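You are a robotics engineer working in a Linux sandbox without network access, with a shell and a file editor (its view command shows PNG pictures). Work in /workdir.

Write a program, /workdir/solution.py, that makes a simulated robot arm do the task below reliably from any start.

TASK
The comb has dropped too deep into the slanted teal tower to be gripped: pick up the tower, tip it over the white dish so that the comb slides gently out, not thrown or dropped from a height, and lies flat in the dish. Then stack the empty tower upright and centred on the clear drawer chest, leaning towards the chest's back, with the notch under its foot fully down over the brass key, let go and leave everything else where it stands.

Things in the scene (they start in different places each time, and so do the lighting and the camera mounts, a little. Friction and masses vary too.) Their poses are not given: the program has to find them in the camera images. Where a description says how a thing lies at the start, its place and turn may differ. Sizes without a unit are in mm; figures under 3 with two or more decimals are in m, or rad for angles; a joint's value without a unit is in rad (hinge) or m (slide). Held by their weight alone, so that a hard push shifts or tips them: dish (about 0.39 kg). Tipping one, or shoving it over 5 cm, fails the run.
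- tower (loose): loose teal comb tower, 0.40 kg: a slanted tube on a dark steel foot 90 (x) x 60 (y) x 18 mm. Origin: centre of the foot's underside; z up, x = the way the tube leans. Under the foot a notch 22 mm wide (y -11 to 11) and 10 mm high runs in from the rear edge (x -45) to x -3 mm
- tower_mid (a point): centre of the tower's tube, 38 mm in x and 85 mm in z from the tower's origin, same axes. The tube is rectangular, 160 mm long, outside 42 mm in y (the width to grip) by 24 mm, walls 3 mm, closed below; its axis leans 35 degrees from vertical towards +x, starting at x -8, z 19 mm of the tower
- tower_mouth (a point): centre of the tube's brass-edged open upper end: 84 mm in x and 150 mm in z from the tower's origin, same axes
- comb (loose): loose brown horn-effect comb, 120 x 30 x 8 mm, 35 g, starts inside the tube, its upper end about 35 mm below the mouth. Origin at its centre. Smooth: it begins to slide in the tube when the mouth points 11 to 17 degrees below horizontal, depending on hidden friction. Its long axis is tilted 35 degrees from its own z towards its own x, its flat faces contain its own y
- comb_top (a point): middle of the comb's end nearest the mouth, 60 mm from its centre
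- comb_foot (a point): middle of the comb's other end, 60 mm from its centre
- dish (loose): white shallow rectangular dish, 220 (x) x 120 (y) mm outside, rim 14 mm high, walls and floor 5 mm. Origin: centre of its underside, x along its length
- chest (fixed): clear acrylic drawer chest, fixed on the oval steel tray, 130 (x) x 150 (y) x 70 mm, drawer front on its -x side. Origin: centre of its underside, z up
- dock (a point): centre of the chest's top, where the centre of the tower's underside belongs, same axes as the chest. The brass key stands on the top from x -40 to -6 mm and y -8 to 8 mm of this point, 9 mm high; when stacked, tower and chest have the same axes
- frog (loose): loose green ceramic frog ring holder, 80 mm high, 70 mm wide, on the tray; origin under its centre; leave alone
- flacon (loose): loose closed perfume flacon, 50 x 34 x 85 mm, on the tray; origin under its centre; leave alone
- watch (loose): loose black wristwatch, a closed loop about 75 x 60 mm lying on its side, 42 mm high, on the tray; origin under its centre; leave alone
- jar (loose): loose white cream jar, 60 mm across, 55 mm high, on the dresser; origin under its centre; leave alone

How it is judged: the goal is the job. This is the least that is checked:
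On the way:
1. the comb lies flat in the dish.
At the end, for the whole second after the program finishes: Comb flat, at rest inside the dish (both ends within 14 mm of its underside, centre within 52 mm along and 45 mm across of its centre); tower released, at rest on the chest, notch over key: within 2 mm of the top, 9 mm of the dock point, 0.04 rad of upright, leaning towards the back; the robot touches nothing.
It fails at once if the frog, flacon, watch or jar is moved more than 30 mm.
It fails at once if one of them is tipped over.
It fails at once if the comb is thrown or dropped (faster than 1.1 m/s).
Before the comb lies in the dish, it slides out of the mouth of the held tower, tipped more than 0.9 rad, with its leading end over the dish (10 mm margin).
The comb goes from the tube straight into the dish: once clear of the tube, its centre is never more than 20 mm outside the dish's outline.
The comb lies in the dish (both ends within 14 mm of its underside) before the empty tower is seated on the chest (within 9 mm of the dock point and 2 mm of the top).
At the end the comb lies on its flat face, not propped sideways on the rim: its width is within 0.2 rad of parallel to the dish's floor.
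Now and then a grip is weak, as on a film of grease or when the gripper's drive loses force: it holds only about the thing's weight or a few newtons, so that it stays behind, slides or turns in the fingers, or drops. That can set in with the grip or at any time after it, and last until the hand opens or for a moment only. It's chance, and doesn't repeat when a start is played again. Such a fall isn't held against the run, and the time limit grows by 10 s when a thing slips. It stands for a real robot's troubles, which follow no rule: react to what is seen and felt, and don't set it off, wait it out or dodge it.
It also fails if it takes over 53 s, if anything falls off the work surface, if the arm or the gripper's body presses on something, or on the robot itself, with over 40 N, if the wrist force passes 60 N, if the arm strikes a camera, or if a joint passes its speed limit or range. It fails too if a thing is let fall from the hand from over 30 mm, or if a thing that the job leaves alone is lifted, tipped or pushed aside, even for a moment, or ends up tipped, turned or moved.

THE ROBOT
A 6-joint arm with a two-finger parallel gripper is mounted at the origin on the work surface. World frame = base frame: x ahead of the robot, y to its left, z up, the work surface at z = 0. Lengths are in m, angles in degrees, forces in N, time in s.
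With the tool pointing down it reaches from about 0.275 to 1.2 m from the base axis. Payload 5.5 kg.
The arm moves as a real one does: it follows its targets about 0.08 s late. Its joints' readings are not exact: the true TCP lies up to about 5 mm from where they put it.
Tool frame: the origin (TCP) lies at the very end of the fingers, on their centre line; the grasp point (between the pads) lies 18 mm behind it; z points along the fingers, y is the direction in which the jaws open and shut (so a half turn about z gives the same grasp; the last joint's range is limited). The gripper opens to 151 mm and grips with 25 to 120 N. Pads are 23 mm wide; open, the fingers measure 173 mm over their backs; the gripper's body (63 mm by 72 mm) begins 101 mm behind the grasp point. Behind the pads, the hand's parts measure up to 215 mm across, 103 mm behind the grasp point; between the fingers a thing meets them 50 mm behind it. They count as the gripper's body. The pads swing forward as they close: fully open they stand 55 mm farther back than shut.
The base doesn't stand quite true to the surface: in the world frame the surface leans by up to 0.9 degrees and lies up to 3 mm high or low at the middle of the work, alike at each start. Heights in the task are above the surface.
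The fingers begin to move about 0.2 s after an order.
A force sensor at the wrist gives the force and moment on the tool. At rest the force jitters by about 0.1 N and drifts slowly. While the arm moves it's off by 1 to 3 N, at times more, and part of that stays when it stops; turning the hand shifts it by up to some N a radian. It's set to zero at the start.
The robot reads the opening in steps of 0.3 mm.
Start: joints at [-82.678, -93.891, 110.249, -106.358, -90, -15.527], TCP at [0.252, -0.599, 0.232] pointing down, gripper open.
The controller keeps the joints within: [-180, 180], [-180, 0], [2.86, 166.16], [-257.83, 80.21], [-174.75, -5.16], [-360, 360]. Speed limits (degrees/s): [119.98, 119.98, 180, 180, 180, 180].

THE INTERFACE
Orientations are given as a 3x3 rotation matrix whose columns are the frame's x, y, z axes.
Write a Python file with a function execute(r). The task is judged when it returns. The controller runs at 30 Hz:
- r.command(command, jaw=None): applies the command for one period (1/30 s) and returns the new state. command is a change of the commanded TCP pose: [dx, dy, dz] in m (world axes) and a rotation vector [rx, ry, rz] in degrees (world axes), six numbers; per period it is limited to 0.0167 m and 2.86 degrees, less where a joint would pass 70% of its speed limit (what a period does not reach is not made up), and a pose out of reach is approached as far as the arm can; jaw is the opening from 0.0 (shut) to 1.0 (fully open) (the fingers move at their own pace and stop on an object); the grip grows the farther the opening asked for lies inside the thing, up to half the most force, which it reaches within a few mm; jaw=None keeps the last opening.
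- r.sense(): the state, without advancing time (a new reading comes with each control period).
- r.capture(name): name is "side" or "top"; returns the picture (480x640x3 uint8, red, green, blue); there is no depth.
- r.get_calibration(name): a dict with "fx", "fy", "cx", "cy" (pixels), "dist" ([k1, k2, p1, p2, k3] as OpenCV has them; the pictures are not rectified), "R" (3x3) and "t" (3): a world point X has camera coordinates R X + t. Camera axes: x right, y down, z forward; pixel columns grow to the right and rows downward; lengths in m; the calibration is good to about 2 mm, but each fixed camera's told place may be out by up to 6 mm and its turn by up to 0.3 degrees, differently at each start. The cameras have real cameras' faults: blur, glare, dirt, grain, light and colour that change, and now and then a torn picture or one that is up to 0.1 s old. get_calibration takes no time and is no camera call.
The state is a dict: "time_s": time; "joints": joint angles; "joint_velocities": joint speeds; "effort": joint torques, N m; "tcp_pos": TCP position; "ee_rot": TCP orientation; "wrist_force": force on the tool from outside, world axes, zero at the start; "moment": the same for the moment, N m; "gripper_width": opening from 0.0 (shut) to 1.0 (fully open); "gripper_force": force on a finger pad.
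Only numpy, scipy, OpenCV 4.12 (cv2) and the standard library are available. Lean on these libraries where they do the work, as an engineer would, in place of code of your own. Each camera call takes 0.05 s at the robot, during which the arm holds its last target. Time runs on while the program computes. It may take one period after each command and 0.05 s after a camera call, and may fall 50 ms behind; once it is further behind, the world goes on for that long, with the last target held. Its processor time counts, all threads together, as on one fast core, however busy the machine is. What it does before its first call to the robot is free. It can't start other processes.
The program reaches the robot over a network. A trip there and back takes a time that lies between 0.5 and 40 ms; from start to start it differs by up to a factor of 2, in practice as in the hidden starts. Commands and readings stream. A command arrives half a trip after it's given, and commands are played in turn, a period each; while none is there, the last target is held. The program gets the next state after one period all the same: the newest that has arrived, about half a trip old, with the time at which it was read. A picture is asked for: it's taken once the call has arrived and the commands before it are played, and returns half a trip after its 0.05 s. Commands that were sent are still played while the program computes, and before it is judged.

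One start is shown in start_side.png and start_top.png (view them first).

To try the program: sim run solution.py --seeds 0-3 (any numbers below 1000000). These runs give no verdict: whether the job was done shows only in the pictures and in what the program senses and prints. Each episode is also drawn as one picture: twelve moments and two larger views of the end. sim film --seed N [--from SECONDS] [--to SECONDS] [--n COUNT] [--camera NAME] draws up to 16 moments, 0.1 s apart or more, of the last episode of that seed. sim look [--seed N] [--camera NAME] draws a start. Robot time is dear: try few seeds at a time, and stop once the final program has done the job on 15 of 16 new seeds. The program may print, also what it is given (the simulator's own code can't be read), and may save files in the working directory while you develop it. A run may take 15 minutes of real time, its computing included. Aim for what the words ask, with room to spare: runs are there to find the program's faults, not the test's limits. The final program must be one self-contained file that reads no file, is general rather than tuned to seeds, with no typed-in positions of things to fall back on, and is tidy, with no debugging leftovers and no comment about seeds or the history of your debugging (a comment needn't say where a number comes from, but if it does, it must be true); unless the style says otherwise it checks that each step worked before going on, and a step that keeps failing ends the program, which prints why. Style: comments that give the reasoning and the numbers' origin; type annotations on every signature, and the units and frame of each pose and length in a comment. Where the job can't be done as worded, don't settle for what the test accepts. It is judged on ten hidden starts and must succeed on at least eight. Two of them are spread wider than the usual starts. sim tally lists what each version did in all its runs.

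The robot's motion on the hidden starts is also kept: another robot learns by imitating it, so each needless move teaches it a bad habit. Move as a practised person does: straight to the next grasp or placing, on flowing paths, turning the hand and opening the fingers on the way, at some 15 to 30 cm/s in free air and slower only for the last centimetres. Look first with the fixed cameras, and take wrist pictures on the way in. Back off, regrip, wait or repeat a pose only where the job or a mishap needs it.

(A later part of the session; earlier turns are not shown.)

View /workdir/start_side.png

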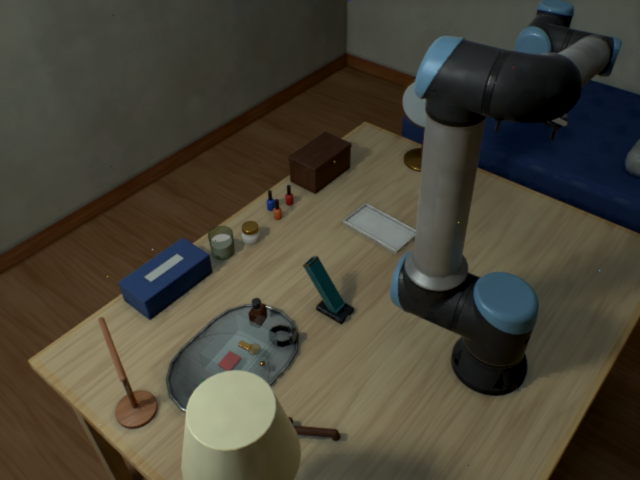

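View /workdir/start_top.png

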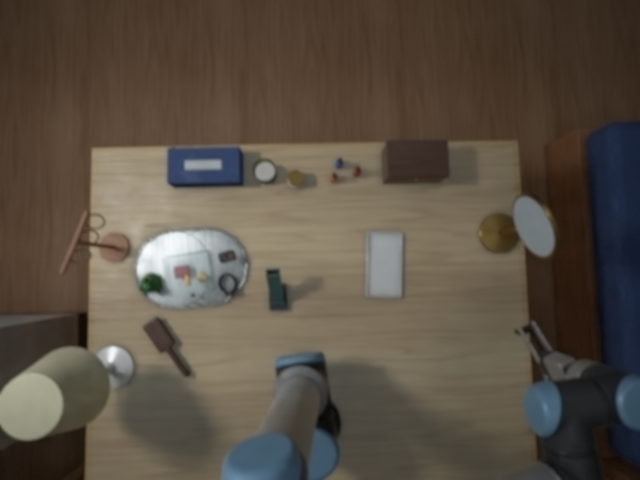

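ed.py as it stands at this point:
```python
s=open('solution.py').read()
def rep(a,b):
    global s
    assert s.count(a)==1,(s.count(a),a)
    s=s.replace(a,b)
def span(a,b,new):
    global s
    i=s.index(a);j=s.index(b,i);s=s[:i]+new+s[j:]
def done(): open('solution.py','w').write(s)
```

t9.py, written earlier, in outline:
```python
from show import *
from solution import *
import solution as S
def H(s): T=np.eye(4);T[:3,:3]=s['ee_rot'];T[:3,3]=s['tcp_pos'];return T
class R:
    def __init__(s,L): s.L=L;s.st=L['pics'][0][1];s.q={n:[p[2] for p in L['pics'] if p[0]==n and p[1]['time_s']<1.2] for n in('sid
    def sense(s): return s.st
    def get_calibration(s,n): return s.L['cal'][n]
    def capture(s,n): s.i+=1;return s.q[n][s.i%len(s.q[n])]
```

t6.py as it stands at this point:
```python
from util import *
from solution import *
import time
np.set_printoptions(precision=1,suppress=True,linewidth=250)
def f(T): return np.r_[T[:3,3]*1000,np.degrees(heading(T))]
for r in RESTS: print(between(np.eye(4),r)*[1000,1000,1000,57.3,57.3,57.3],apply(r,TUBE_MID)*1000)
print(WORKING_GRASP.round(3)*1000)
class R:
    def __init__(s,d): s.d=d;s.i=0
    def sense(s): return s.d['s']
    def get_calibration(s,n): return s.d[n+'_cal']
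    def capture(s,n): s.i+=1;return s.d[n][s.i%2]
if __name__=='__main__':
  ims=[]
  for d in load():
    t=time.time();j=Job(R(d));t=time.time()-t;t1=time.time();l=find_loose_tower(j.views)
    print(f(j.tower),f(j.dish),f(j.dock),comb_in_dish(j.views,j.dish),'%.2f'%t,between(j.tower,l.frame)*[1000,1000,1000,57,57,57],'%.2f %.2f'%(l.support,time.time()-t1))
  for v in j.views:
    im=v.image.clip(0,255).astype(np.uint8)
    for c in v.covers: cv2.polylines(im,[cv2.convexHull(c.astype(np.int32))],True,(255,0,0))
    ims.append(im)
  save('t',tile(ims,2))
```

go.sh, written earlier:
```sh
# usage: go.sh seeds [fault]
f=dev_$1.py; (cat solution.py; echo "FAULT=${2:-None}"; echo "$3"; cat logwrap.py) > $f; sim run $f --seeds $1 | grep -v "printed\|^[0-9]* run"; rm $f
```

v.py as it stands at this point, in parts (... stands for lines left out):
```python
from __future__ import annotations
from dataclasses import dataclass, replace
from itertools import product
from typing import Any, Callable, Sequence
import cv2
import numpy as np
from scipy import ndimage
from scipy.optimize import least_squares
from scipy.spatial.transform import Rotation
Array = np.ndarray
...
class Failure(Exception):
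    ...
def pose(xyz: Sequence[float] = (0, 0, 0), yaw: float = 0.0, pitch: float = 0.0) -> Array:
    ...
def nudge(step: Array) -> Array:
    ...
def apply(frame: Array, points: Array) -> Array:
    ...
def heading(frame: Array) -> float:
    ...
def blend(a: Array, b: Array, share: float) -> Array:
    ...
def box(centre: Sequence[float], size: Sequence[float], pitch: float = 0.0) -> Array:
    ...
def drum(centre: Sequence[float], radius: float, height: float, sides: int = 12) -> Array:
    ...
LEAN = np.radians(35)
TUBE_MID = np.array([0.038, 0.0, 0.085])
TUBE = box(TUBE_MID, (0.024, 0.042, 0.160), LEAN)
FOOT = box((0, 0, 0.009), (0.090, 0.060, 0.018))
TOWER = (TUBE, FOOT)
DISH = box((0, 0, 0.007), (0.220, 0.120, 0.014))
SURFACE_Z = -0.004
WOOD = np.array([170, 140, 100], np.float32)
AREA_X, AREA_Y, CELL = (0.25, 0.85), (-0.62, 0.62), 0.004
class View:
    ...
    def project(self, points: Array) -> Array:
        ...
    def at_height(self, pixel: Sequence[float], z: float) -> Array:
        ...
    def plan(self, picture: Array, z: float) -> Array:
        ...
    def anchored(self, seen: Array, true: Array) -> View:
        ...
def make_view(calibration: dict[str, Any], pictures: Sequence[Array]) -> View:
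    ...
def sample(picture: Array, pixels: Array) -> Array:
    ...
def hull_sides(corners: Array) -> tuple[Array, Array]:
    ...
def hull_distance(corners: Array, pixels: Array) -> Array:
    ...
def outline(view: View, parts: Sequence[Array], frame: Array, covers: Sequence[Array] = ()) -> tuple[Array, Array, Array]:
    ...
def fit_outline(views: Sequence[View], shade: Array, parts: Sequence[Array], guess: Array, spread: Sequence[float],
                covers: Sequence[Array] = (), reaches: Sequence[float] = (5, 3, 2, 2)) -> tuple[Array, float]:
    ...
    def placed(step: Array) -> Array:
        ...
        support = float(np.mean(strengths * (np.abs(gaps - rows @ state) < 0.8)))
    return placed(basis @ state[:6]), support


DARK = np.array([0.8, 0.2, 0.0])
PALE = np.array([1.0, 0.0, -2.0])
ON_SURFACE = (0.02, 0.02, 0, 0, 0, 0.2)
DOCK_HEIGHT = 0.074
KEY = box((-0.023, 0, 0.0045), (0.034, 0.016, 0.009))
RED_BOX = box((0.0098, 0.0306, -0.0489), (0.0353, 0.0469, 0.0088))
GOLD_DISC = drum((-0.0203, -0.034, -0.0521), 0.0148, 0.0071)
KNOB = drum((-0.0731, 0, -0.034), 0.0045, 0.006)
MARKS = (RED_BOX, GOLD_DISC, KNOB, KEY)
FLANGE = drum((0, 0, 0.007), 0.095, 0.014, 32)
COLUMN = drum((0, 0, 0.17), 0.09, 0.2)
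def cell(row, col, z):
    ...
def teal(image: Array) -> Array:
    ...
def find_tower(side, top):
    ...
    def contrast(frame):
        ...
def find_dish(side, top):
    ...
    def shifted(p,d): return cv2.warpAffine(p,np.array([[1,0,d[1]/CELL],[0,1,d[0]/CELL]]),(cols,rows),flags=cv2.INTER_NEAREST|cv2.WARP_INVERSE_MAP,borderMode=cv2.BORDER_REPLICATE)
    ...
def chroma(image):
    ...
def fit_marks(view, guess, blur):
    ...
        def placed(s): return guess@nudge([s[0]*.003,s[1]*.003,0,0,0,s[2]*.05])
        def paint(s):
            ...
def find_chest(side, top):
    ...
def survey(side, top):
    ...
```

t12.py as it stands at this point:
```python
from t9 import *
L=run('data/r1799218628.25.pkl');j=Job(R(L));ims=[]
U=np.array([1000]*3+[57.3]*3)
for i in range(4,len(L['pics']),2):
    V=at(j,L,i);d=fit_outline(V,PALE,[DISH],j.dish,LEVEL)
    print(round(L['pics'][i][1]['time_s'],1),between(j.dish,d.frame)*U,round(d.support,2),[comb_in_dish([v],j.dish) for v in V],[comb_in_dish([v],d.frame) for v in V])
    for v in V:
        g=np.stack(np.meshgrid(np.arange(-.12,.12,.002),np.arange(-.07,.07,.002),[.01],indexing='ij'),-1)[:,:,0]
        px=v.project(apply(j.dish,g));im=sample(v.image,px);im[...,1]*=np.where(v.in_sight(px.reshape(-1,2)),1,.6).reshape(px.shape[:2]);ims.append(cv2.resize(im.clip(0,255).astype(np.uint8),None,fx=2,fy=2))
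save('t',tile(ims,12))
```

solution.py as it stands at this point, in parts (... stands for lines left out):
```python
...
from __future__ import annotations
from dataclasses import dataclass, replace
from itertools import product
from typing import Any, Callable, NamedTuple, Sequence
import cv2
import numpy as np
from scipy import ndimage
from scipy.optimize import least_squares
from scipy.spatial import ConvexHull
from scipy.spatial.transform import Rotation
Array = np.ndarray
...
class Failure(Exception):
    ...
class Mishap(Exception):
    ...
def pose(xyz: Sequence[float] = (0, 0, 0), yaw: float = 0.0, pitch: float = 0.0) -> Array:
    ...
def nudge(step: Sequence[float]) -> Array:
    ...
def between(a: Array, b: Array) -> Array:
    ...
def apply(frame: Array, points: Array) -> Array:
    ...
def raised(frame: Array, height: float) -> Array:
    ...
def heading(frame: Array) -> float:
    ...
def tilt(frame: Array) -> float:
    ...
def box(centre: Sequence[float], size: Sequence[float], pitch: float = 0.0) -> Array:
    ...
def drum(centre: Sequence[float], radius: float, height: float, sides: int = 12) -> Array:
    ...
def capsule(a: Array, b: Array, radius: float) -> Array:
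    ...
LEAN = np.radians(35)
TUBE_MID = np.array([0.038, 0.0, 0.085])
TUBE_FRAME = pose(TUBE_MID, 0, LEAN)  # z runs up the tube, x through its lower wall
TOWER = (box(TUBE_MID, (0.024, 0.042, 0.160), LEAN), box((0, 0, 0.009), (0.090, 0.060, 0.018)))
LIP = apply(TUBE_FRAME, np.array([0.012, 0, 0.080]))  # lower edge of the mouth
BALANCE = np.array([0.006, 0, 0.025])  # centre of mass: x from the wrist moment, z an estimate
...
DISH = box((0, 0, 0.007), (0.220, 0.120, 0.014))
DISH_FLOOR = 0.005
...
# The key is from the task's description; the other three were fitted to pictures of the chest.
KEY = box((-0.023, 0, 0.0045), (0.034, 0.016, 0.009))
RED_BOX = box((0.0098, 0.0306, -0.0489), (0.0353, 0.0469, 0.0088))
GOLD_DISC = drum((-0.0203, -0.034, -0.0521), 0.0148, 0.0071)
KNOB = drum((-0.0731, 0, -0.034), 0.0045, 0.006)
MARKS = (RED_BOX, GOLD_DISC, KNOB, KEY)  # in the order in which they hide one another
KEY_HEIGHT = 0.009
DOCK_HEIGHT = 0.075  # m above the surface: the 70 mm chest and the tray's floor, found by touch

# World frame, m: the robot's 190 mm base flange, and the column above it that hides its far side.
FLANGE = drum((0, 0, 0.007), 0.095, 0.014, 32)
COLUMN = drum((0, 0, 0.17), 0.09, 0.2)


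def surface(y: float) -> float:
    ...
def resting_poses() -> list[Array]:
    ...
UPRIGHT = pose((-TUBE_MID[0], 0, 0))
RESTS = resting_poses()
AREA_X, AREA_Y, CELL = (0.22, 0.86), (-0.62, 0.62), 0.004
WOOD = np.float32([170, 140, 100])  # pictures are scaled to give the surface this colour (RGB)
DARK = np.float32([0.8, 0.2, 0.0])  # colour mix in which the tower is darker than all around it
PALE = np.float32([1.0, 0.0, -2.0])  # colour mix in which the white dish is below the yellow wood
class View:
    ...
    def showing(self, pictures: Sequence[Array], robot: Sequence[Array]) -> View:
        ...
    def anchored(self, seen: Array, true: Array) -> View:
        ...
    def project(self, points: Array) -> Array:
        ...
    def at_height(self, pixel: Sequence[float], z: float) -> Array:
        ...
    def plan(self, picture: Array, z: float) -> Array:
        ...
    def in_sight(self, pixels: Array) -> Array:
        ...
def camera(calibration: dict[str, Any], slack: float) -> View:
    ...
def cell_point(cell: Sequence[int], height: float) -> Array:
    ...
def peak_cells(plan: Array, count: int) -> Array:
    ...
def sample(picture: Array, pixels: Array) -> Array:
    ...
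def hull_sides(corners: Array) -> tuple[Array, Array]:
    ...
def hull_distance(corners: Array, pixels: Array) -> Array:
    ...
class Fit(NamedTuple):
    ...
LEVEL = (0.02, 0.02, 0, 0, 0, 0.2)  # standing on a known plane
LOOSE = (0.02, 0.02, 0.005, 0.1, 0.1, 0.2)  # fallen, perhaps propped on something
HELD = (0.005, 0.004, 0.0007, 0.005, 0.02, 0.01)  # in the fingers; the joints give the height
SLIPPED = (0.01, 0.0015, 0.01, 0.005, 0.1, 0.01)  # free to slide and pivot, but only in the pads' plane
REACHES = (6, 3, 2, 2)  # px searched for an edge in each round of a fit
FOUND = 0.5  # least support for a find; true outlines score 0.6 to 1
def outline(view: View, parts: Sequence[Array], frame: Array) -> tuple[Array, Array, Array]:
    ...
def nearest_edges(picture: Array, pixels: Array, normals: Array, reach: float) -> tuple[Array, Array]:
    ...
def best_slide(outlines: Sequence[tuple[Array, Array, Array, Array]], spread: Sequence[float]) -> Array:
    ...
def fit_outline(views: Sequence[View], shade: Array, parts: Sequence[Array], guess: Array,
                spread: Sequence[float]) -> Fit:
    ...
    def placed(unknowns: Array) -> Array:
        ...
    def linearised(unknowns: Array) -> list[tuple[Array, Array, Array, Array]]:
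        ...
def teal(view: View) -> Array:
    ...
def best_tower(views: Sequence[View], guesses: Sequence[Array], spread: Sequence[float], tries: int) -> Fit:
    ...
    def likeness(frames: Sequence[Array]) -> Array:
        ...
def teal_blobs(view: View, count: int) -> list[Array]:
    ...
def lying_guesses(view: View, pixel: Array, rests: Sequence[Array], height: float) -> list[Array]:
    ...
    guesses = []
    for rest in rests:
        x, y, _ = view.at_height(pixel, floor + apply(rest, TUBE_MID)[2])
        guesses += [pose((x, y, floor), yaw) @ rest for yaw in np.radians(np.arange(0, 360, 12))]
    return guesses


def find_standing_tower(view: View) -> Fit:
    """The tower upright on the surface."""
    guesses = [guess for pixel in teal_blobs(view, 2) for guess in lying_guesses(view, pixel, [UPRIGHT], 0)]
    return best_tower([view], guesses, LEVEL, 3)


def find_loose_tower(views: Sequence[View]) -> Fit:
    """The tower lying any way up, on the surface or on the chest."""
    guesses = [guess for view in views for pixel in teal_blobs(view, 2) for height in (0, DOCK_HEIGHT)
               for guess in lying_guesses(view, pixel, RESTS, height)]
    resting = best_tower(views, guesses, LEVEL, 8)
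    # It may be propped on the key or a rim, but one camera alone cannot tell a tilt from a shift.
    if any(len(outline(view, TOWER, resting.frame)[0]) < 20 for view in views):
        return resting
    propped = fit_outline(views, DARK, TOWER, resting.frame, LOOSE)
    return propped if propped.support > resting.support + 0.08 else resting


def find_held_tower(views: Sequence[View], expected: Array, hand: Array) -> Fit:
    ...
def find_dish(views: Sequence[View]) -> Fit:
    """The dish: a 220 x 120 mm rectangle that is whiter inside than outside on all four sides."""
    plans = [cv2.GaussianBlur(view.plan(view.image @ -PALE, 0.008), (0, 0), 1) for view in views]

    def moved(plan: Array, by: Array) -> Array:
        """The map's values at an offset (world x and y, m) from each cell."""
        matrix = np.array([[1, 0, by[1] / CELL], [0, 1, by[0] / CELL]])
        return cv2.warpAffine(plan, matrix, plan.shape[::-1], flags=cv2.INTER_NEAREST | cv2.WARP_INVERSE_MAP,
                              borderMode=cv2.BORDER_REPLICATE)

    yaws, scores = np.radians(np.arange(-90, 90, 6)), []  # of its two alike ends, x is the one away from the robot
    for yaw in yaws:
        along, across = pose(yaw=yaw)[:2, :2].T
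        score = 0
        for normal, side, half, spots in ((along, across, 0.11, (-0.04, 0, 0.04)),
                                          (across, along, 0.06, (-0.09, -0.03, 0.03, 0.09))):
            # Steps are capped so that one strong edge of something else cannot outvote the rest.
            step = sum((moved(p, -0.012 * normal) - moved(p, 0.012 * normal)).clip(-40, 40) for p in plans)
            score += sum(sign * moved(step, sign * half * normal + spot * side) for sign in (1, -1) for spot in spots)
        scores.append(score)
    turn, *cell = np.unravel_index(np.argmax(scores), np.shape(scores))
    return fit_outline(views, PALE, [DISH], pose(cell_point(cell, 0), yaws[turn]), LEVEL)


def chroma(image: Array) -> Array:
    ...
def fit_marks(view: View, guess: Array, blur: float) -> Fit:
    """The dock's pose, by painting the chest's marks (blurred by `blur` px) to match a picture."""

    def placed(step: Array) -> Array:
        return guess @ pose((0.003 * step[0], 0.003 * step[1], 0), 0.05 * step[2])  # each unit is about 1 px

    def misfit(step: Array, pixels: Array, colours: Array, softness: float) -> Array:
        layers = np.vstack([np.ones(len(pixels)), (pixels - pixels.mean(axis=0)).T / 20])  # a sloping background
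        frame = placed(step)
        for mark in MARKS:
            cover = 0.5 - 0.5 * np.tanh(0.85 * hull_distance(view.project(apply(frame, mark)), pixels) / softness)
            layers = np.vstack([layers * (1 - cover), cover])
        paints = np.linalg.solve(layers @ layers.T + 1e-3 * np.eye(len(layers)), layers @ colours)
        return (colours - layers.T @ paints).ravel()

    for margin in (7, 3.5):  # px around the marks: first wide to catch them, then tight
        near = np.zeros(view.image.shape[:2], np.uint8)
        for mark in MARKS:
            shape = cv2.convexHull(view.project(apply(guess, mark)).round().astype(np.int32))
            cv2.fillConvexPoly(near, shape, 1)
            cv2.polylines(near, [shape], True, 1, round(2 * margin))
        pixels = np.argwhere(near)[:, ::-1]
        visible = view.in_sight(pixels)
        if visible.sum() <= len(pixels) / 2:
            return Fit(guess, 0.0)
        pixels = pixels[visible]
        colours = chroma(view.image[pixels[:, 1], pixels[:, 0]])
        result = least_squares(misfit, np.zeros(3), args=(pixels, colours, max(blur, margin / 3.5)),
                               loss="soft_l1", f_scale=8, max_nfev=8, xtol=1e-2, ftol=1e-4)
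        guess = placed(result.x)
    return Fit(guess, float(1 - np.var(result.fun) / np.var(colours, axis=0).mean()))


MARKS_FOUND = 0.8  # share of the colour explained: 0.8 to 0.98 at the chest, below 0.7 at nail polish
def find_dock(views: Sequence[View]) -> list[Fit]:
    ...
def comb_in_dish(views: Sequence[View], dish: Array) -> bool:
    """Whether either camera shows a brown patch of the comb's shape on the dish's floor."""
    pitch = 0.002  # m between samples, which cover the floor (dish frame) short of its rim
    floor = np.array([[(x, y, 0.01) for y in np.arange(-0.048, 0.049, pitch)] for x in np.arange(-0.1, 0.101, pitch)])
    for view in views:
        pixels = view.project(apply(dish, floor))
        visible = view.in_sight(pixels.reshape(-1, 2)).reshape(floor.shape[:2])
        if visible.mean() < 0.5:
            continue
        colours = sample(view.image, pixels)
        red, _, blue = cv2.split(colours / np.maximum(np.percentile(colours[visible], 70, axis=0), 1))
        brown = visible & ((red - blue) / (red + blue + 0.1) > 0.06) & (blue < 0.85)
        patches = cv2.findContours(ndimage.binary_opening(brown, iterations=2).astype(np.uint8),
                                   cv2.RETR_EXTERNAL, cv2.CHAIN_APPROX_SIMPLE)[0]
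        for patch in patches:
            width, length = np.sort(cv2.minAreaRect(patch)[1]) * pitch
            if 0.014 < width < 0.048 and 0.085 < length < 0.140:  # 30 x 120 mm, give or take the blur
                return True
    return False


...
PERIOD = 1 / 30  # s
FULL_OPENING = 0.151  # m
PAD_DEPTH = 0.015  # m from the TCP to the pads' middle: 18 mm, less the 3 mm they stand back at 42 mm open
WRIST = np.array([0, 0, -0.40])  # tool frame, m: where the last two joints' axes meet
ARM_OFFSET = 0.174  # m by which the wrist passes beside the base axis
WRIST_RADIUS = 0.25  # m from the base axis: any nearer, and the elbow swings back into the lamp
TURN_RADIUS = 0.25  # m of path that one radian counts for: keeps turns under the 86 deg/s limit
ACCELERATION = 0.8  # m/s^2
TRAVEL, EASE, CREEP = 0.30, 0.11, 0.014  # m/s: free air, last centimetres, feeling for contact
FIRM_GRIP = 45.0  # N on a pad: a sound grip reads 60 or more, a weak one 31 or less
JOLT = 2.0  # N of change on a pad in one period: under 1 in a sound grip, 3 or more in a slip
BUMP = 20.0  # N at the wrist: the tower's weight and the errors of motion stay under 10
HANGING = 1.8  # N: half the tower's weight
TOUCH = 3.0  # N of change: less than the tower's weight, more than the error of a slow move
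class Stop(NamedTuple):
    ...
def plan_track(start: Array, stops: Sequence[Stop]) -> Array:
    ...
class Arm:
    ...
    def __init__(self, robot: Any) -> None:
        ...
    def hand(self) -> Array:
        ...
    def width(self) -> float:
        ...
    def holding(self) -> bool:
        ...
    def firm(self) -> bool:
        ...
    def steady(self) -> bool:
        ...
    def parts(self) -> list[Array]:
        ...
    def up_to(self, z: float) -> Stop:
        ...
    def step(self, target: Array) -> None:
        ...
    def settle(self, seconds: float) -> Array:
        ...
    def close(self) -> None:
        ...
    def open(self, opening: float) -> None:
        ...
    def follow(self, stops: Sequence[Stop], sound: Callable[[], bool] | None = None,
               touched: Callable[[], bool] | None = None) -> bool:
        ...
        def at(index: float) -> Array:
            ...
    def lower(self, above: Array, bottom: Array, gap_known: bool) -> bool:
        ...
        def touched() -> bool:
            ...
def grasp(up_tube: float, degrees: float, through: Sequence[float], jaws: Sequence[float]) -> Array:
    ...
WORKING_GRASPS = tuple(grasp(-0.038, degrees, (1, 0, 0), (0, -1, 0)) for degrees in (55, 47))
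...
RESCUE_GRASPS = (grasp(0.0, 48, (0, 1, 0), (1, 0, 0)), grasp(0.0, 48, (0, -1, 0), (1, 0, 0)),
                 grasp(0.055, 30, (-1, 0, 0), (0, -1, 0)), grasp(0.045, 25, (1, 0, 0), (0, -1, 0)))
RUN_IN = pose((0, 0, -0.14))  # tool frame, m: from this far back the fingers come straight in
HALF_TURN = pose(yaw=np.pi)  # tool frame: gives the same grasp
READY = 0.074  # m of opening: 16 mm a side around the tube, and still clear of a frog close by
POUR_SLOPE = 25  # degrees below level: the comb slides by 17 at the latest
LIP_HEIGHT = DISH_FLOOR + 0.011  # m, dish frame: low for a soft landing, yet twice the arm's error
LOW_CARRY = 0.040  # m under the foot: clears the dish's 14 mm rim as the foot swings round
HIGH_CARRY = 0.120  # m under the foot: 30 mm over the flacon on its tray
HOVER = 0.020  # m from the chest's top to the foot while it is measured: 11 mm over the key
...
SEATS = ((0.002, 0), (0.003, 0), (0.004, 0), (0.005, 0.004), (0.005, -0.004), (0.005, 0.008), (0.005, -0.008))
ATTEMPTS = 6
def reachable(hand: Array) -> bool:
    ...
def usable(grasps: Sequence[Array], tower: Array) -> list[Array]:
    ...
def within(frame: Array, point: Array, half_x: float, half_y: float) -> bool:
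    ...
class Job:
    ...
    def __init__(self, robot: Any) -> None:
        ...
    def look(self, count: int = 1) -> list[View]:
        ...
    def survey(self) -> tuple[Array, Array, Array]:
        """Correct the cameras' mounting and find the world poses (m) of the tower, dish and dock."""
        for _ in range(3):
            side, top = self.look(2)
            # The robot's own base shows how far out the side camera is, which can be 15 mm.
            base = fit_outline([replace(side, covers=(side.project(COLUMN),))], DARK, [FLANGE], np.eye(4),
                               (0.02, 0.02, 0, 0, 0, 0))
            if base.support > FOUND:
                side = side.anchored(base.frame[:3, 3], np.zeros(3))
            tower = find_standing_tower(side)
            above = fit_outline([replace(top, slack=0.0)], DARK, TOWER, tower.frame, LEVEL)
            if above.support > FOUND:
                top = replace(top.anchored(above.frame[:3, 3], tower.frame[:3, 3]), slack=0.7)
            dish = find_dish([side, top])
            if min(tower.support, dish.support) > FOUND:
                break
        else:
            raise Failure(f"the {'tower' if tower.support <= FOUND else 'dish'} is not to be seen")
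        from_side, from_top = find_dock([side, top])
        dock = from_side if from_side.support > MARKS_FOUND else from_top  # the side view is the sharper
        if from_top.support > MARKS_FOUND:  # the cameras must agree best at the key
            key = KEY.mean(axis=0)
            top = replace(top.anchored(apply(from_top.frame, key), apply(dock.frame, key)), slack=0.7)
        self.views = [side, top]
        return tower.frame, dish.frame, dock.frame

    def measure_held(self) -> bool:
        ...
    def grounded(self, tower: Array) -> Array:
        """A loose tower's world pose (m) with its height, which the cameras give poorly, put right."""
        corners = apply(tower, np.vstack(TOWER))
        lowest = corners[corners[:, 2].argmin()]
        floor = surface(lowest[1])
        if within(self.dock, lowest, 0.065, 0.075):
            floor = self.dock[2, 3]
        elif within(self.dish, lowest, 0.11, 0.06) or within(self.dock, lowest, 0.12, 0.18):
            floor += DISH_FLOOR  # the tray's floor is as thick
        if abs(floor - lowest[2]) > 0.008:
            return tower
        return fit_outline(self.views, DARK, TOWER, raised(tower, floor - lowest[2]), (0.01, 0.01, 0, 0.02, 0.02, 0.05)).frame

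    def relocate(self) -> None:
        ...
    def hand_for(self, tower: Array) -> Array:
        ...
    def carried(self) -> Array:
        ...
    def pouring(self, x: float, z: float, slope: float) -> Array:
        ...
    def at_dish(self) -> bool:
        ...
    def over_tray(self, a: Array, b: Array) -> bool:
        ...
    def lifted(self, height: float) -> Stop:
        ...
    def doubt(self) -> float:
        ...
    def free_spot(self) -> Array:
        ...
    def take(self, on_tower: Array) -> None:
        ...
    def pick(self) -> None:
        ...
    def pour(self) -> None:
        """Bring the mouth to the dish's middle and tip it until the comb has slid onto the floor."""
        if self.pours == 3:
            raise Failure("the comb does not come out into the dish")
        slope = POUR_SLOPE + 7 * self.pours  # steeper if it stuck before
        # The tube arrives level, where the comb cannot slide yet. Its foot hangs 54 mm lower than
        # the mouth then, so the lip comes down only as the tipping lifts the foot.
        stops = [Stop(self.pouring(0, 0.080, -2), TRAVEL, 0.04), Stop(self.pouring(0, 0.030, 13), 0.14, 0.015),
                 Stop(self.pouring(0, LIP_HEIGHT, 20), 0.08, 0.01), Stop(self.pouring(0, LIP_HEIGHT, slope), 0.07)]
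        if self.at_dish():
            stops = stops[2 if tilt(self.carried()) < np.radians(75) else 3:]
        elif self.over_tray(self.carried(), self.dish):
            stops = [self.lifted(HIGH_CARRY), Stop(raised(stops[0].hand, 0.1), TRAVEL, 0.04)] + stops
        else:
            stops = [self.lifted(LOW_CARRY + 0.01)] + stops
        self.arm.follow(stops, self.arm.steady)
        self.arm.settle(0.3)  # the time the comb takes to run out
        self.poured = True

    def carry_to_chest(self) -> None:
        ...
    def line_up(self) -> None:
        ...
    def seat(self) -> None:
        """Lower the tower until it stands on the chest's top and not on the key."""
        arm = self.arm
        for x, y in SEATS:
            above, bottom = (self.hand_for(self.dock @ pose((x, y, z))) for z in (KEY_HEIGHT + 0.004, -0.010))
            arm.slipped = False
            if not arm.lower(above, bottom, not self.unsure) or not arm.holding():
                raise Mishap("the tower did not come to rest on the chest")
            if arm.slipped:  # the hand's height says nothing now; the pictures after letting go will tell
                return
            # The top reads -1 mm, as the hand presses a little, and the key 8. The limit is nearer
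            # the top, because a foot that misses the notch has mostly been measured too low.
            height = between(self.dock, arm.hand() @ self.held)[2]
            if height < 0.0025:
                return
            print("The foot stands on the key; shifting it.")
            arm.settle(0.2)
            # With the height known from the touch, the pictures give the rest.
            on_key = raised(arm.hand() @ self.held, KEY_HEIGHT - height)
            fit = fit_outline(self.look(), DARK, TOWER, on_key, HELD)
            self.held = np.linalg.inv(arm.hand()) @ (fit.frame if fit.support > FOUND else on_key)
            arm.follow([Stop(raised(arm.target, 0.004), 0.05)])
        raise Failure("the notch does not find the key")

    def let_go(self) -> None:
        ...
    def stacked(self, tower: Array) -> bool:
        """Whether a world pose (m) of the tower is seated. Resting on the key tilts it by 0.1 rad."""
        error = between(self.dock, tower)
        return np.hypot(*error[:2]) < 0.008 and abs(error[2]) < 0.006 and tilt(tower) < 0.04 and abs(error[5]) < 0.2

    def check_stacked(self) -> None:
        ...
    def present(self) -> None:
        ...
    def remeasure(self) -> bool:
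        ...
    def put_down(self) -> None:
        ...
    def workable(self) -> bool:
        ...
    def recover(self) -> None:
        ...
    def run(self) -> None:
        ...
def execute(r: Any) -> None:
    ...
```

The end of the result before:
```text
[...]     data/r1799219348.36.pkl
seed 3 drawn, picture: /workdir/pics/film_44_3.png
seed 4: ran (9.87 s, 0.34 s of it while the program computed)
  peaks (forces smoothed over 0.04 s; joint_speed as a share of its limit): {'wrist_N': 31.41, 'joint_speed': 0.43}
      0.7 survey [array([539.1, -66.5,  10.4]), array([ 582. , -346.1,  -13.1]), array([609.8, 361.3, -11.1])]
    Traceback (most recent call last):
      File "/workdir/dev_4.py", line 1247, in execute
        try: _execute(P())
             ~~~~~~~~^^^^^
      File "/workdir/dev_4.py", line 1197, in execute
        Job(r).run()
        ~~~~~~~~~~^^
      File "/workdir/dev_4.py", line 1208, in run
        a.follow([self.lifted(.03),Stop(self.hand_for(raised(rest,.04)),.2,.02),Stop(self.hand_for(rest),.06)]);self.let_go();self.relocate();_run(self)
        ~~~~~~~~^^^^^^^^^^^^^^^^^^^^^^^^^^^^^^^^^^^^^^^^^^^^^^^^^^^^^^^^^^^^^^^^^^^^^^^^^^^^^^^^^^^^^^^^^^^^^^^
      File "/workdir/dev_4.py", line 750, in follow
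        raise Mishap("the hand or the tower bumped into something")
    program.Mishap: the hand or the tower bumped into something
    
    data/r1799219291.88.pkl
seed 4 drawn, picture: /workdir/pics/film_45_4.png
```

```bash
cd /workdir; python3 - <<'E'
from ed import *
rep('''        stops = [Stop(self.pouring(0, 0.080, -2), TRAVEL, 0.04), Stop(self.pouring(0, 0.030, 13), 0.14, 0.015),
                 Stop(self.pouring(0, LIP_HEIGHT, 20), 0.08, 0.01), Stop(self.pouring(0, LIP_HEIGHT, slope), 0.07)]
''','''        # From 10 degrees on it tips at about 12 degrees a second, so that the comb gathers little speed.
        stops = [Stop(self.pouring(0, 0.080, -2), TRAVEL, 0.04), Stop(self.pouring(0, 0.035, 10), 0.14, 0.01),
                 Stop(self.pouring(0, LIP_HEIGHT, 17), 0.055, 0.005), Stop(self.pouring(0, LIP_HEIGHT, slope), 0.06)]
''')
rep("np.radians(75) else 3:]","np.radians(72) else 3:]")
done()
E
python3 t13.py | tail -5|head -1
cat >> logwrap.py <<'E'
_minrect = cv2.minAreaRect
def _mr(p):
    o = _minrect(p)
    if max(o[1]) > 30: print('   comb x %.0f y %.0f size' % (o[0][1] * 2 - 100, o[0][0] * 2 - 48), np.round(np.sort(o[1]) * 2))
    return o
cv2.minAreaRect = _mr
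E
sh go.sh 24-27
```

```text
[[  16.7   15.9   28.9   52.1  249.9  226.2   34.4    1.3   10.4   38.3    0. ]
seed 24: ran (17.93 s, 0.49 s of it while the program computed)
  peaks (forces smoothed over 0.04 s; joint_speed as a share of its limit): {'wrist_N': 13.03, 'joint_speed': 0.47}
      0.7 survey [array([421. ,  97.1,   0.8]), array([525.9, 368.8, -16.4]), array([ 563.3, -299.5,    7.3])]
       comb x 40 y 0 size [ 32. 120.]
     13.7 measure_held (True, array([ 2.5, -4.1,  0.2,  0. , -0.8, -0.1]))
     15.1 seat [ 2.3 -0.2 -1.3 -0.  -0.   0. ]
     16.6 stacked (True, array([ 1.2,  0.6, -0.1,  0.5,  0.3, -0. ]))
    Done: the comb lies in the dish and the tower is seated on the chest.
    data/r1799219439.79.pkl
seed 25: ran (17.43 s, 0.73 s of it while the program computed)
  peaks (forces smoothed over 0.04 s; joint_speed as a share of its limit): {'wrist_N': 9.86, 'joint_speed': 0.42}
      0.9 survey [array([520.8,  34.3,  18.4]), array([ 557.5, -197.8,   11.7]), array([503.2, 311.9,  -6.1])]
       comb x 41 y 5 size [ 34. 119.]
     13.3 measure_held (True, array([ 0.3,  5.2, -0.1,  0.2, -0.5, -0.7]))
     14.6 seat [ 2.2  0.1 -0.6  0.  -0.  -0. ]
     16.1 stacked (True, array([ 0.4,  1.3,  0.1,  0.8, -0. , -0.2]))
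    Done: the comb lies in the dish and the tower is seated on the chest.
    data/r1799219440.59.pkl
seed 26: ran (23.39 s, 1.38 s of it while the program computed)
  peaks (forces smoothed over 0.04 s; joint_speed as a share of its limit): {'wrist_N': 10.77, 'joint_speed': 0.46}
      1.1 survey [array([433. , -59. , -14.3]), array([ 633.6, -181.9,  -13.4]), array([606.5, 268.3,  12.6])]
    Mishap at 5.4 s: the grip gave way.
      5.9 measure_held (True, array([ 0. ,  0.3, -0.9, -0. , -0.6,  0. ]))
      7.3 put_down 
      8.2 relocate (array([433.3, -57.9,  -4.2,   0.1,  -0.4, -14.4]), False)
    Mishap at 11.4 s: the grip gave way.
     11.8 measure_held (True, array([ 9.2,  0. , -3.9, -0. , -6.7,  0. ]))
       comb x 40 y 7 size [ 34. 120.]
     18.5 measure_held (True, array([ 2.1,  0.6, -2. ,  0.1, -2. , -0.3]))
     20.6 seat [ 2.4  0.  -2.8 -0.  -0.   0. ]
     22.1 stacked (True, array([-0.2,  2.9, -0.1,  1.6, -0.4,  0.6]))
    Done: the comb lies in the dish and the tower is seated on the chest.
    data/r1799219458.55.pkl
seed 27: ran (17.4 s, 0.88 s of it while the program computed)
  peaks (forces smoothed over 0.04 s; joint_speed as a share of its limit): {'wrist_N': 9.04, 'joint_speed': 0.44}
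      1.1 survey [array([442. ,  31.8,  13.6]), array([498.3, 252.8, -12. ]), array([ 521.9, -215.7,    1.4])]
       comb x 38 y 2 size [ 32. 124.]
     13.3 measure_held (True, array([ 0.4,  0.1, -0. ,  0. , -0.4, -0.1]))
     14.6 seat [ 2.2 -0.1 -1.1 -0.  -0.   0. ]
     16.1 stacked (True, array([ 0.1,  1.2, -0.1,  0.3,  0.2, -0.5]))
    Done: the comb lies in the dish and the tower is seated on the chest.
    data/r1799219440.83.pkl
seed 24 drawn, picture: /workdir/pics/film_49_24.png
seed 25 drawn, picture: /workdir/pics/film_49_25.png
seed 26 drawn, picture: /workdir/pics/film_49_26.png
seed 27 drawn, picture: /workdir/pics/film_49_27.png
```

```bash
cd /workdir; python3 - <<'E'
from ed import *
rep("DOCK_HEIGHT = 0.075","DOCK_HEIGHT = 0.074")
rep("The top reads -1 mm, as the hand presses a little, and the key 8. The limit is nearer\n            # the top, because a foot that misses the notch has mostly been measured too low.","The top reads 0 and the key 9 mm. The limit is nearer the top, because a foot that\n            # misses the notch after a slip has mostly been measured too low.")
rep("if height < 0.0025:","if height < 0.0035:")
rep("tilt(tower) < 0.04","tilt(tower) < 0.06")
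rep("the tray's floor is as thick","the tray's floor is about as thick")
rep('''        brown = visible & ((red - blue) / (red + blue + 0.1) > 0.06) & (blue < 0.85)
''','''        brownness = cv2.GaussianBlur((red - blue) / (red + blue + 0.1), (0, 0), 1)
        # Glare pales the comb, so its edge is put at half its own colour. It covers a sixth of the floor.
        brown = visible & (brownness > max(0.5 * np.percentile(brownness[visible], 95), 0.012))
''')
done()
E
cat > t17.py <<'E'
from t9 import *
import copy
rng=np.random.default_rng(1)
def spoil(im,mode,c):
    x=im.astype(np.float32);v,u=np.mgrid[:480,:640]
    if mode=='glare': g=.7*np.exp(-((u-c[0])**2+(v-c[1])**2)/(2*70**2))[...,None];x=x*(1-g)+255*g
    if mode=='dark': x=x*.45+rng.normal(0,4,x.shape)
    if mode=='bright': x=x*255/np.percentile(x[200:330,200:420],60)*1.0
    if mode=='blur': x=cv2.GaussianBlur(x,(0,0),1.3)*[1.1,1,.85]
    return x.clip(0,255).astype(np.uint8)
seen=set();out={}
for fn in sorted(glob.glob('data/r*')):
    L=run(fn);key=round(L['cal']['top']['t'][0],5)
    if key in seen or fn.endswith('628.25.pkl'): continue
    seen.add(key);j0=Job(R(L));line=[fn[-10:]]
    for mode in('none','glare','dark','bright','blur'):
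        M=dict(L);tgt=[j0.tower,j0.dish,j0.dock][rng.integers(3)]
        M['pics']=[(n,s,spoil(im,mode,j0.views[n=='top'].project((tgt if s['time_s']<1.2 else j0.dish)[:3,3]))) for n,s,im in L['pics'][:6]+L['pics'][-2:]]
        try:
            j=Job(R(M));e=[np.linalg.norm(between(a,b)[:2])*1000 for a,b in((j0.tower,j.tower),(j0.dish,j.dish),(j0.dock,j.dock))]
            neg=comb_in_dish(j.views,j.dish);V=at(j,M,6);pos=comb_in_dish(V,j.dish)
            line.append(f"{mode}:{e[0]:.0f},{e[1]:.0f},{e[2]:.1f}"+(' FALSE+' if neg else '')+('' if pos else ' MISS'))
        except Failure as x: line.append(f'{mode}:FAIL {x}')
    print(*line,sep=' | ')
E
python3 t17.py; sim film --seed 27 --from 6.9 --to 10 --n 16
```

```text
303.55.pkl | none:0,0,0.0 | glare:0,4,0.1 | dark:FAIL the chest is not to be seen | bright:0,4,0.3 | blur:0,2,0.5 FALSE+
376.02.pkl | none:0,0,0.0 | glare:0,0,0.4 | dark:FAIL the chest is not to be seen | bright:0,1,0.9 FALSE+ | blur:0,0,0.6
376.72.pkl | none:0,0,0.0 | glare:FAIL the tower is not to be seen | dark:0,1,0.4 FALSE+ | bright:FAIL the dish is not to be seen | blur:2,2,0.8 FALSE+
376.85.pkl | none:0,0,0.0 | glare:0,0,0.2 | dark:0,0,0.2 | bright:0,2,0.1 | blur:0,1,0.3 FALSE+
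377.21.pkl | none:0,0,0.0 | glare:FAIL the tower is not to be seen | dark:FAIL the chest is not to be seen | bright:1,1,0.6 | blur:0,0,0.3
412.64.pkl | none:0,0,0.0 | glare:FAIL the tower is not to be seen | dark:0,1,0.3 | bright:0,1,1.3 | blur:1,1,0.5
412.76.pkl | none:0,0,0.0 | glare:FAIL the tower is not to be seen | dark:FAIL the chest is not to be seen | bright:0,3,0.2 | blur:0,1,0.4
413.79.pkl | none:0,0,0.0 | glare:FAIL the tower is not to be seen | dark:FAIL the chest is not to be seen | bright:0,1,1.0 | blur:0,2,0.6
418.28.pkl | none:0,0,0.0 | glare:0,0,0.3 | dark:0,1,0.5 | bright:1,1,1.0 | blur:0,1,0.7
206.56.pkl | none:0,0,0.0 | glare:FAIL the tower is not to be seen | dark:FAIL the chest is not to be seen | bright:0,1,0.4 | blur:0,2,0.6
212.50.pkl | none:0,0,0.0 | glare:FAIL the dish is not to be seen | dark:0,2,0.1 | bright:0,3,0.5 | blur:0,2,0.7
219.31.pkl | none:0,0,0.0 | glare:FAIL the tower is not to be seen | dark:1,1,0.2 | bright:2,1,1.3 | blur:3,2,0.7
227.92.pkl | none:0,0,0.0 | glare:FAIL the tower is not to be seen | dark:FAIL the chest is not to be seen | bright:0,1,0.1 | blur:0,2,0.7 FALSE+
607.04.pkl | none:0,0,0.0 | glare:0,0,0.0 | dark:0,3,0.3 | bright:0,1,0.4 | blur:0,0,0.8
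607.94.pkl | none:0,0,0.0 FALSE+ | glare:FAIL the tower is not to be seen | dark:0,0,0.3 FALSE+ | bright:0,1,0.3 | blur:0,1,0.6
610.67.pkl | none:0,0,0.0 | glare:FAIL the dish is not to be seen | dark:0,3,0.2 | bright:FAIL the dish is not to be seen | blur:1,6,0.8 FALSE+
875.04.pkl | none:0,0,0.0 | glare:FAIL the tower is not to be seen | dark:0,0,0.2 | bright:0,1,0.5 FALSE+ | blur:0,1,0.5
884.24.pkl | none:0,0,0.0 | glare:FAIL the tower is not to be seen | dark:0,0,0.2 | bright:0,1,1.0 | blur:1,1,1.0
078.42.pkl | none:0,0,0.0 | glare:0,0,0.7 | dark:FAIL the chest is not to be seen | bright:0,2,0.2 | blur:0,0,0.9
091.62.pkl | none:0,0,0.0 | glare:FAIL the tower is not to be seen | dark:0,2,0.3 | bright:0,1,1.0 | blur:0,1,0.6
097.68.pkl | none:0,0,0.0 | glare:FAIL the tower is not to be seen | dark:FAIL the chest is not to be seen | bright:0,0,0.1 | blur:0,2,0.8
439.79.pkl | none:0,0,0.0 | glare:FAIL the tower is not to be seen | dark:FAIL the chest is not to be seen | bright:0,1,0.1 | blur:0,0,0.4
440.59.pkl | none:0,0,0.0 | glare:FAIL the tower is not to be seen | dark:0,0,0.1 | bright:0,2,0.3 | blur:1,2,0.7
440.83.pkl | none:0,0,0.0 | glare:FAIL the tower is not to be seen | dark:0,3,0.3 | bright:0,4,0.2 | blur:0,4,0.5
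458.55.pkl | none:0,0,0.0 | glare:FAIL the tower is not to be seen | dark:0,1,0.1 | bright:0,0,0.9 | blur:0,2,0.2 FALSE+
picture: /workdir/pics/part_3_27.png
```

```bash
cd /workdir; python3 - <<'E'
from ed import *
span("def find_standing_tower(","def find_loose_tower(",'''def find_standing_tower(side: View, top: View) -> Fit:
    """The tower upright on the surface, where the side camera sees it."""

    def search(view: View, blobs: int) -> Fit:
        guesses = [guess for pixel in teal_blobs(view, blobs) for guess in lying_guesses(view, pixel, [UPRIGHT], 0)]
        return best_tower([view], guesses, LEVEL, blobs + 1)

    fit = search(side, 2)
    if fit.support > 0.75:
        return fit
    # Glare takes the colour sooner than the edges, so the other camera can say where to look.
    hinted = fit_outline([side], DARK, TOWER, search(top, 5).frame, LEVEL)
    return hinted if hinted.support > fit.support else fit


''')
rep("find_standing_tower(side)\n","find_standing_tower(side, top)\n")
rep('''    return fit_outline(views, PALE, [DISH], pose(cell_point(cell, 0), yaws[turn]), LEVEL)
''','''    for used in (views, views[:1], views[1:]):  # white on pale wood can be washed out in one of them
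        fit = fit_outline(used, PALE, [DISH], pose(cell_point(cell, 0), yaws[turn]), LEVEL)
        if fit.support > FOUND:
            break
    return fit
''')
rep('''    return Fit(guess, float(1 - np.var(result.fun) / np.var(colours, axis=0).mean()))
''','''    grain = np.var(np.diff(result.fun.reshape(-1, 2), axis=0)) / 2  # no model could explain this part
    return Fit(guess, float(1 - (np.var(result.fun) - grain) / max(np.var(colours, axis=0).mean() - grain, 1)))
''')
rep("95), 0.012))","95), 0.025)) & (blue < 0.92)")
done()
s=open('t17.py').read()
s=s.replace("seen=set()","""om=S.fit_marks;sup=[]
def fm(v,g,b):
    r=om(v,g,b);sup.append((mode,b,g[0,3]>.72,r.support));return r
mode='none';S.fit_marks=fm
seen=set()""")+"""
for m in('none','glare','dark','bright','blur'):
  for b in (1,2.7): print(m,b,'true',np.sort([x[3] for x in sup if x[:3]==(m,b,False)])[:4]*100,'polish',np.sort([x[3] for x in sup if x[:3]==(m,b,True)])[-3:]*100)
"""
s=s.replace("seen.add(key);","seen.add(key);mode='none';")
open('t17.py','w').write(s)
E
python3 t17.py | grep "FA\|MISS\|true\|:[5-9],\|[0-9][0-9],"; python3 - <<'E'
from t9 import *
for d in load()[:14]:
    j=Job.__new__(Job)
import t6
for d in load():
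    j=Job(t6.R(d));print([round(fit_marks(v,pose((.826,-.115,.07),y),b).support,2) for y in (.6,2,4) for v,b in zip(j.views,(1,2.7))],end=' ')
E
```

View /workdir/pics/part_3_27.png

```text
376.02.pkl | none:0,0,0.0 | glare:0,0,0.4 MISS | dark:0,3,0.3 | bright:0,1,0.9 | blur:0,0,0.6
376.72.pkl | none:0,0,0.0 | glare:FAIL the tower is not to be seen | dark:0,1,0.4 | bright:FAIL the dish is not to be seen | blur:2,2,0.8 FALSE+
377.21.pkl | none:0,0,0.0 | glare:FAIL the tower is not to be seen | dark:0,0,0.5 | bright:1,1,0.6 | blur:0,0,0.3
412.64.pkl | none:0,0,0.0 | glare:FAIL the tower is not to be seen | dark:0,1,0.3 | bright:0,1,1.3 | blur:1,1,0.5
412.76.pkl | none:0,0,0.0 | glare:FAIL the tower is not to be seen | dark:0,0,0.2 | bright:0,3,0.2 | blur:0,1,0.4
413.79.pkl | none:0,0,0.0 | glare:FAIL the tower is not to be seen | dark:0,1,0.1 | bright:0,1,1.0 | blur:0,2,0.6
418.28.pkl | none:0,0,0.0 | glare:0,0,387.0 MISS | dark:0,1,0.5 | bright:1,1,1.0 | blur:0,1,0.7
206.56.pkl | none:0,0,0.0 | glare:FAIL the tower is not to be seen | dark:0,1,0.2 | bright:0,1,0.4 | blur:0,2,0.6
212.50.pkl | none:0,0,0.0 | glare:567,2,0.1 | dark:0,2,0.1 | bright:0,3,0.5 | blur:0,2,0.7
219.31.pkl | none:0,0,0.0 | glare:FAIL the tower is not to be seen | dark:1,1,0.2 | bright:2,1,1.3 | blur:3,2,0.7
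227.92.pkl | none:0,0,0.0 | glare:FAIL the tower is not to be seen | dark:1,1,0.1 | bright:0,1,0.1 | blur:0,2,0.7
607.94.pkl | none:0,0,0.0 FALSE+ | glare:FAIL the tower is not to be seen | dark:0,0,0.3 FALSE+ | bright:0,1,0.3 | blur:0,1,0.6
610.67.pkl | none:0,0,0.0 | glare:FAIL the dish is not to be seen | dark:0,3,0.2 | bright:FAIL the dish is not to be seen | blur:1,6,0.8
875.04.pkl | none:0,0,0.0 | glare:FAIL the tower is not to be seen | dark:0,0,0.2 | bright:0,1,0.5 FALSE+ | blur:0,1,0.5
884.24.pkl | none:0,0,0.0 | glare:FAIL the tower is not to be seen | dark:0,0,0.2 | bright:0,1,1.0 | blur:1,1,1.0
091.62.pkl | none:0,0,0.0 | glare:FAIL the tower is not to be seen | dark:0,2,0.3 | bright:0,1,1.0 | blur:0,1,0.6
439.79.pkl | none:0,0,0.0 | glare:FAIL the tower is not to be seen | dark:0,1,0.8 | bright:0,1,0.1 | blur:0,0,0.4
440.59.pkl | none:0,0,0.0 | glare:FAIL the tower is not to be seen | dark:0,0,0.1 | bright:0,2,0.3 | blur:1,2,0.7
440.83.pkl | none:0,0,0.0 | glare:FAIL the tower is not to be seen | dark:0,3,0.3 | bright:0,4,0.2 | blur:0,4,0.5
458.55.pkl | none:0,0,0.0 | glare:FAIL the tower is not to be seen | dark:0,1,0.1 | bright:0,0,0.9 | blur:0,2,0.2
none 1 true [88.8 88.8 91.7 91.7] polish [55.9 57.2 57.2]
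none 2.7 true [83.7 83.7 93.2 93.2] polish [70.2 72.1 72.1]
glare 1 true [87.8 91.5 95.8 96.7] polish [58.1 60.5 61.7]
glare 2.7 true [93.3 95.6 96.1 96.2] polish [70.5 72.7 99.4]
dark 1 true [88.2 93.9 95.9 96.1] polish [56.8 57.9 66.2]
dark 2.7 true [80.2 93.5 93.5 93.7] polish [63.3 71.2 75.9]
bright 1 true [45.1 87.4 91.  91.8] polish [66.4 66.9 67.9]
bright 2.7 true [73.5 78.4 78.5 79. ] polish [73.  73.1 78.7]
blur 1 true [88.6 91.  95.  95.8] polish [55.1]
blur 2.7 true [93.2 94.5 94.5 94.6] polish [74.5]
[-38.   84.8  31.1  93.7   0.    0. ] [ 0.   0.  25.6]
[-38.  -84.8  31.1 -93.7  -0.   -0. ] [ 0.   0.  25.6]
[-38.   0.   0.   0.   0.   0.] [ 0.  0. 85.]
[-92.7   0.   42.6   0.   71.3   0. ] [ 0.   0.  33.9]
[  89.3    0.    45.9   -0.  -130.5   -0. ] [ 0.   0.  19.6]
[-17.6   0.  171.4   0.  145.    0. ] [ 0.  0. 80.]
Traceback (most recent call last):
  File "<stdin>", line 4, in <module>
  File "/workdir/t6.py", line 7, in <module>
    print(WORKING_GRASP.round(3)*1000)
          ^^^^^^^^^^^^^
NameError: name 'WORKING_GRASP' is not defined. Did you mean: 'WORKING_GRASPS'?
```

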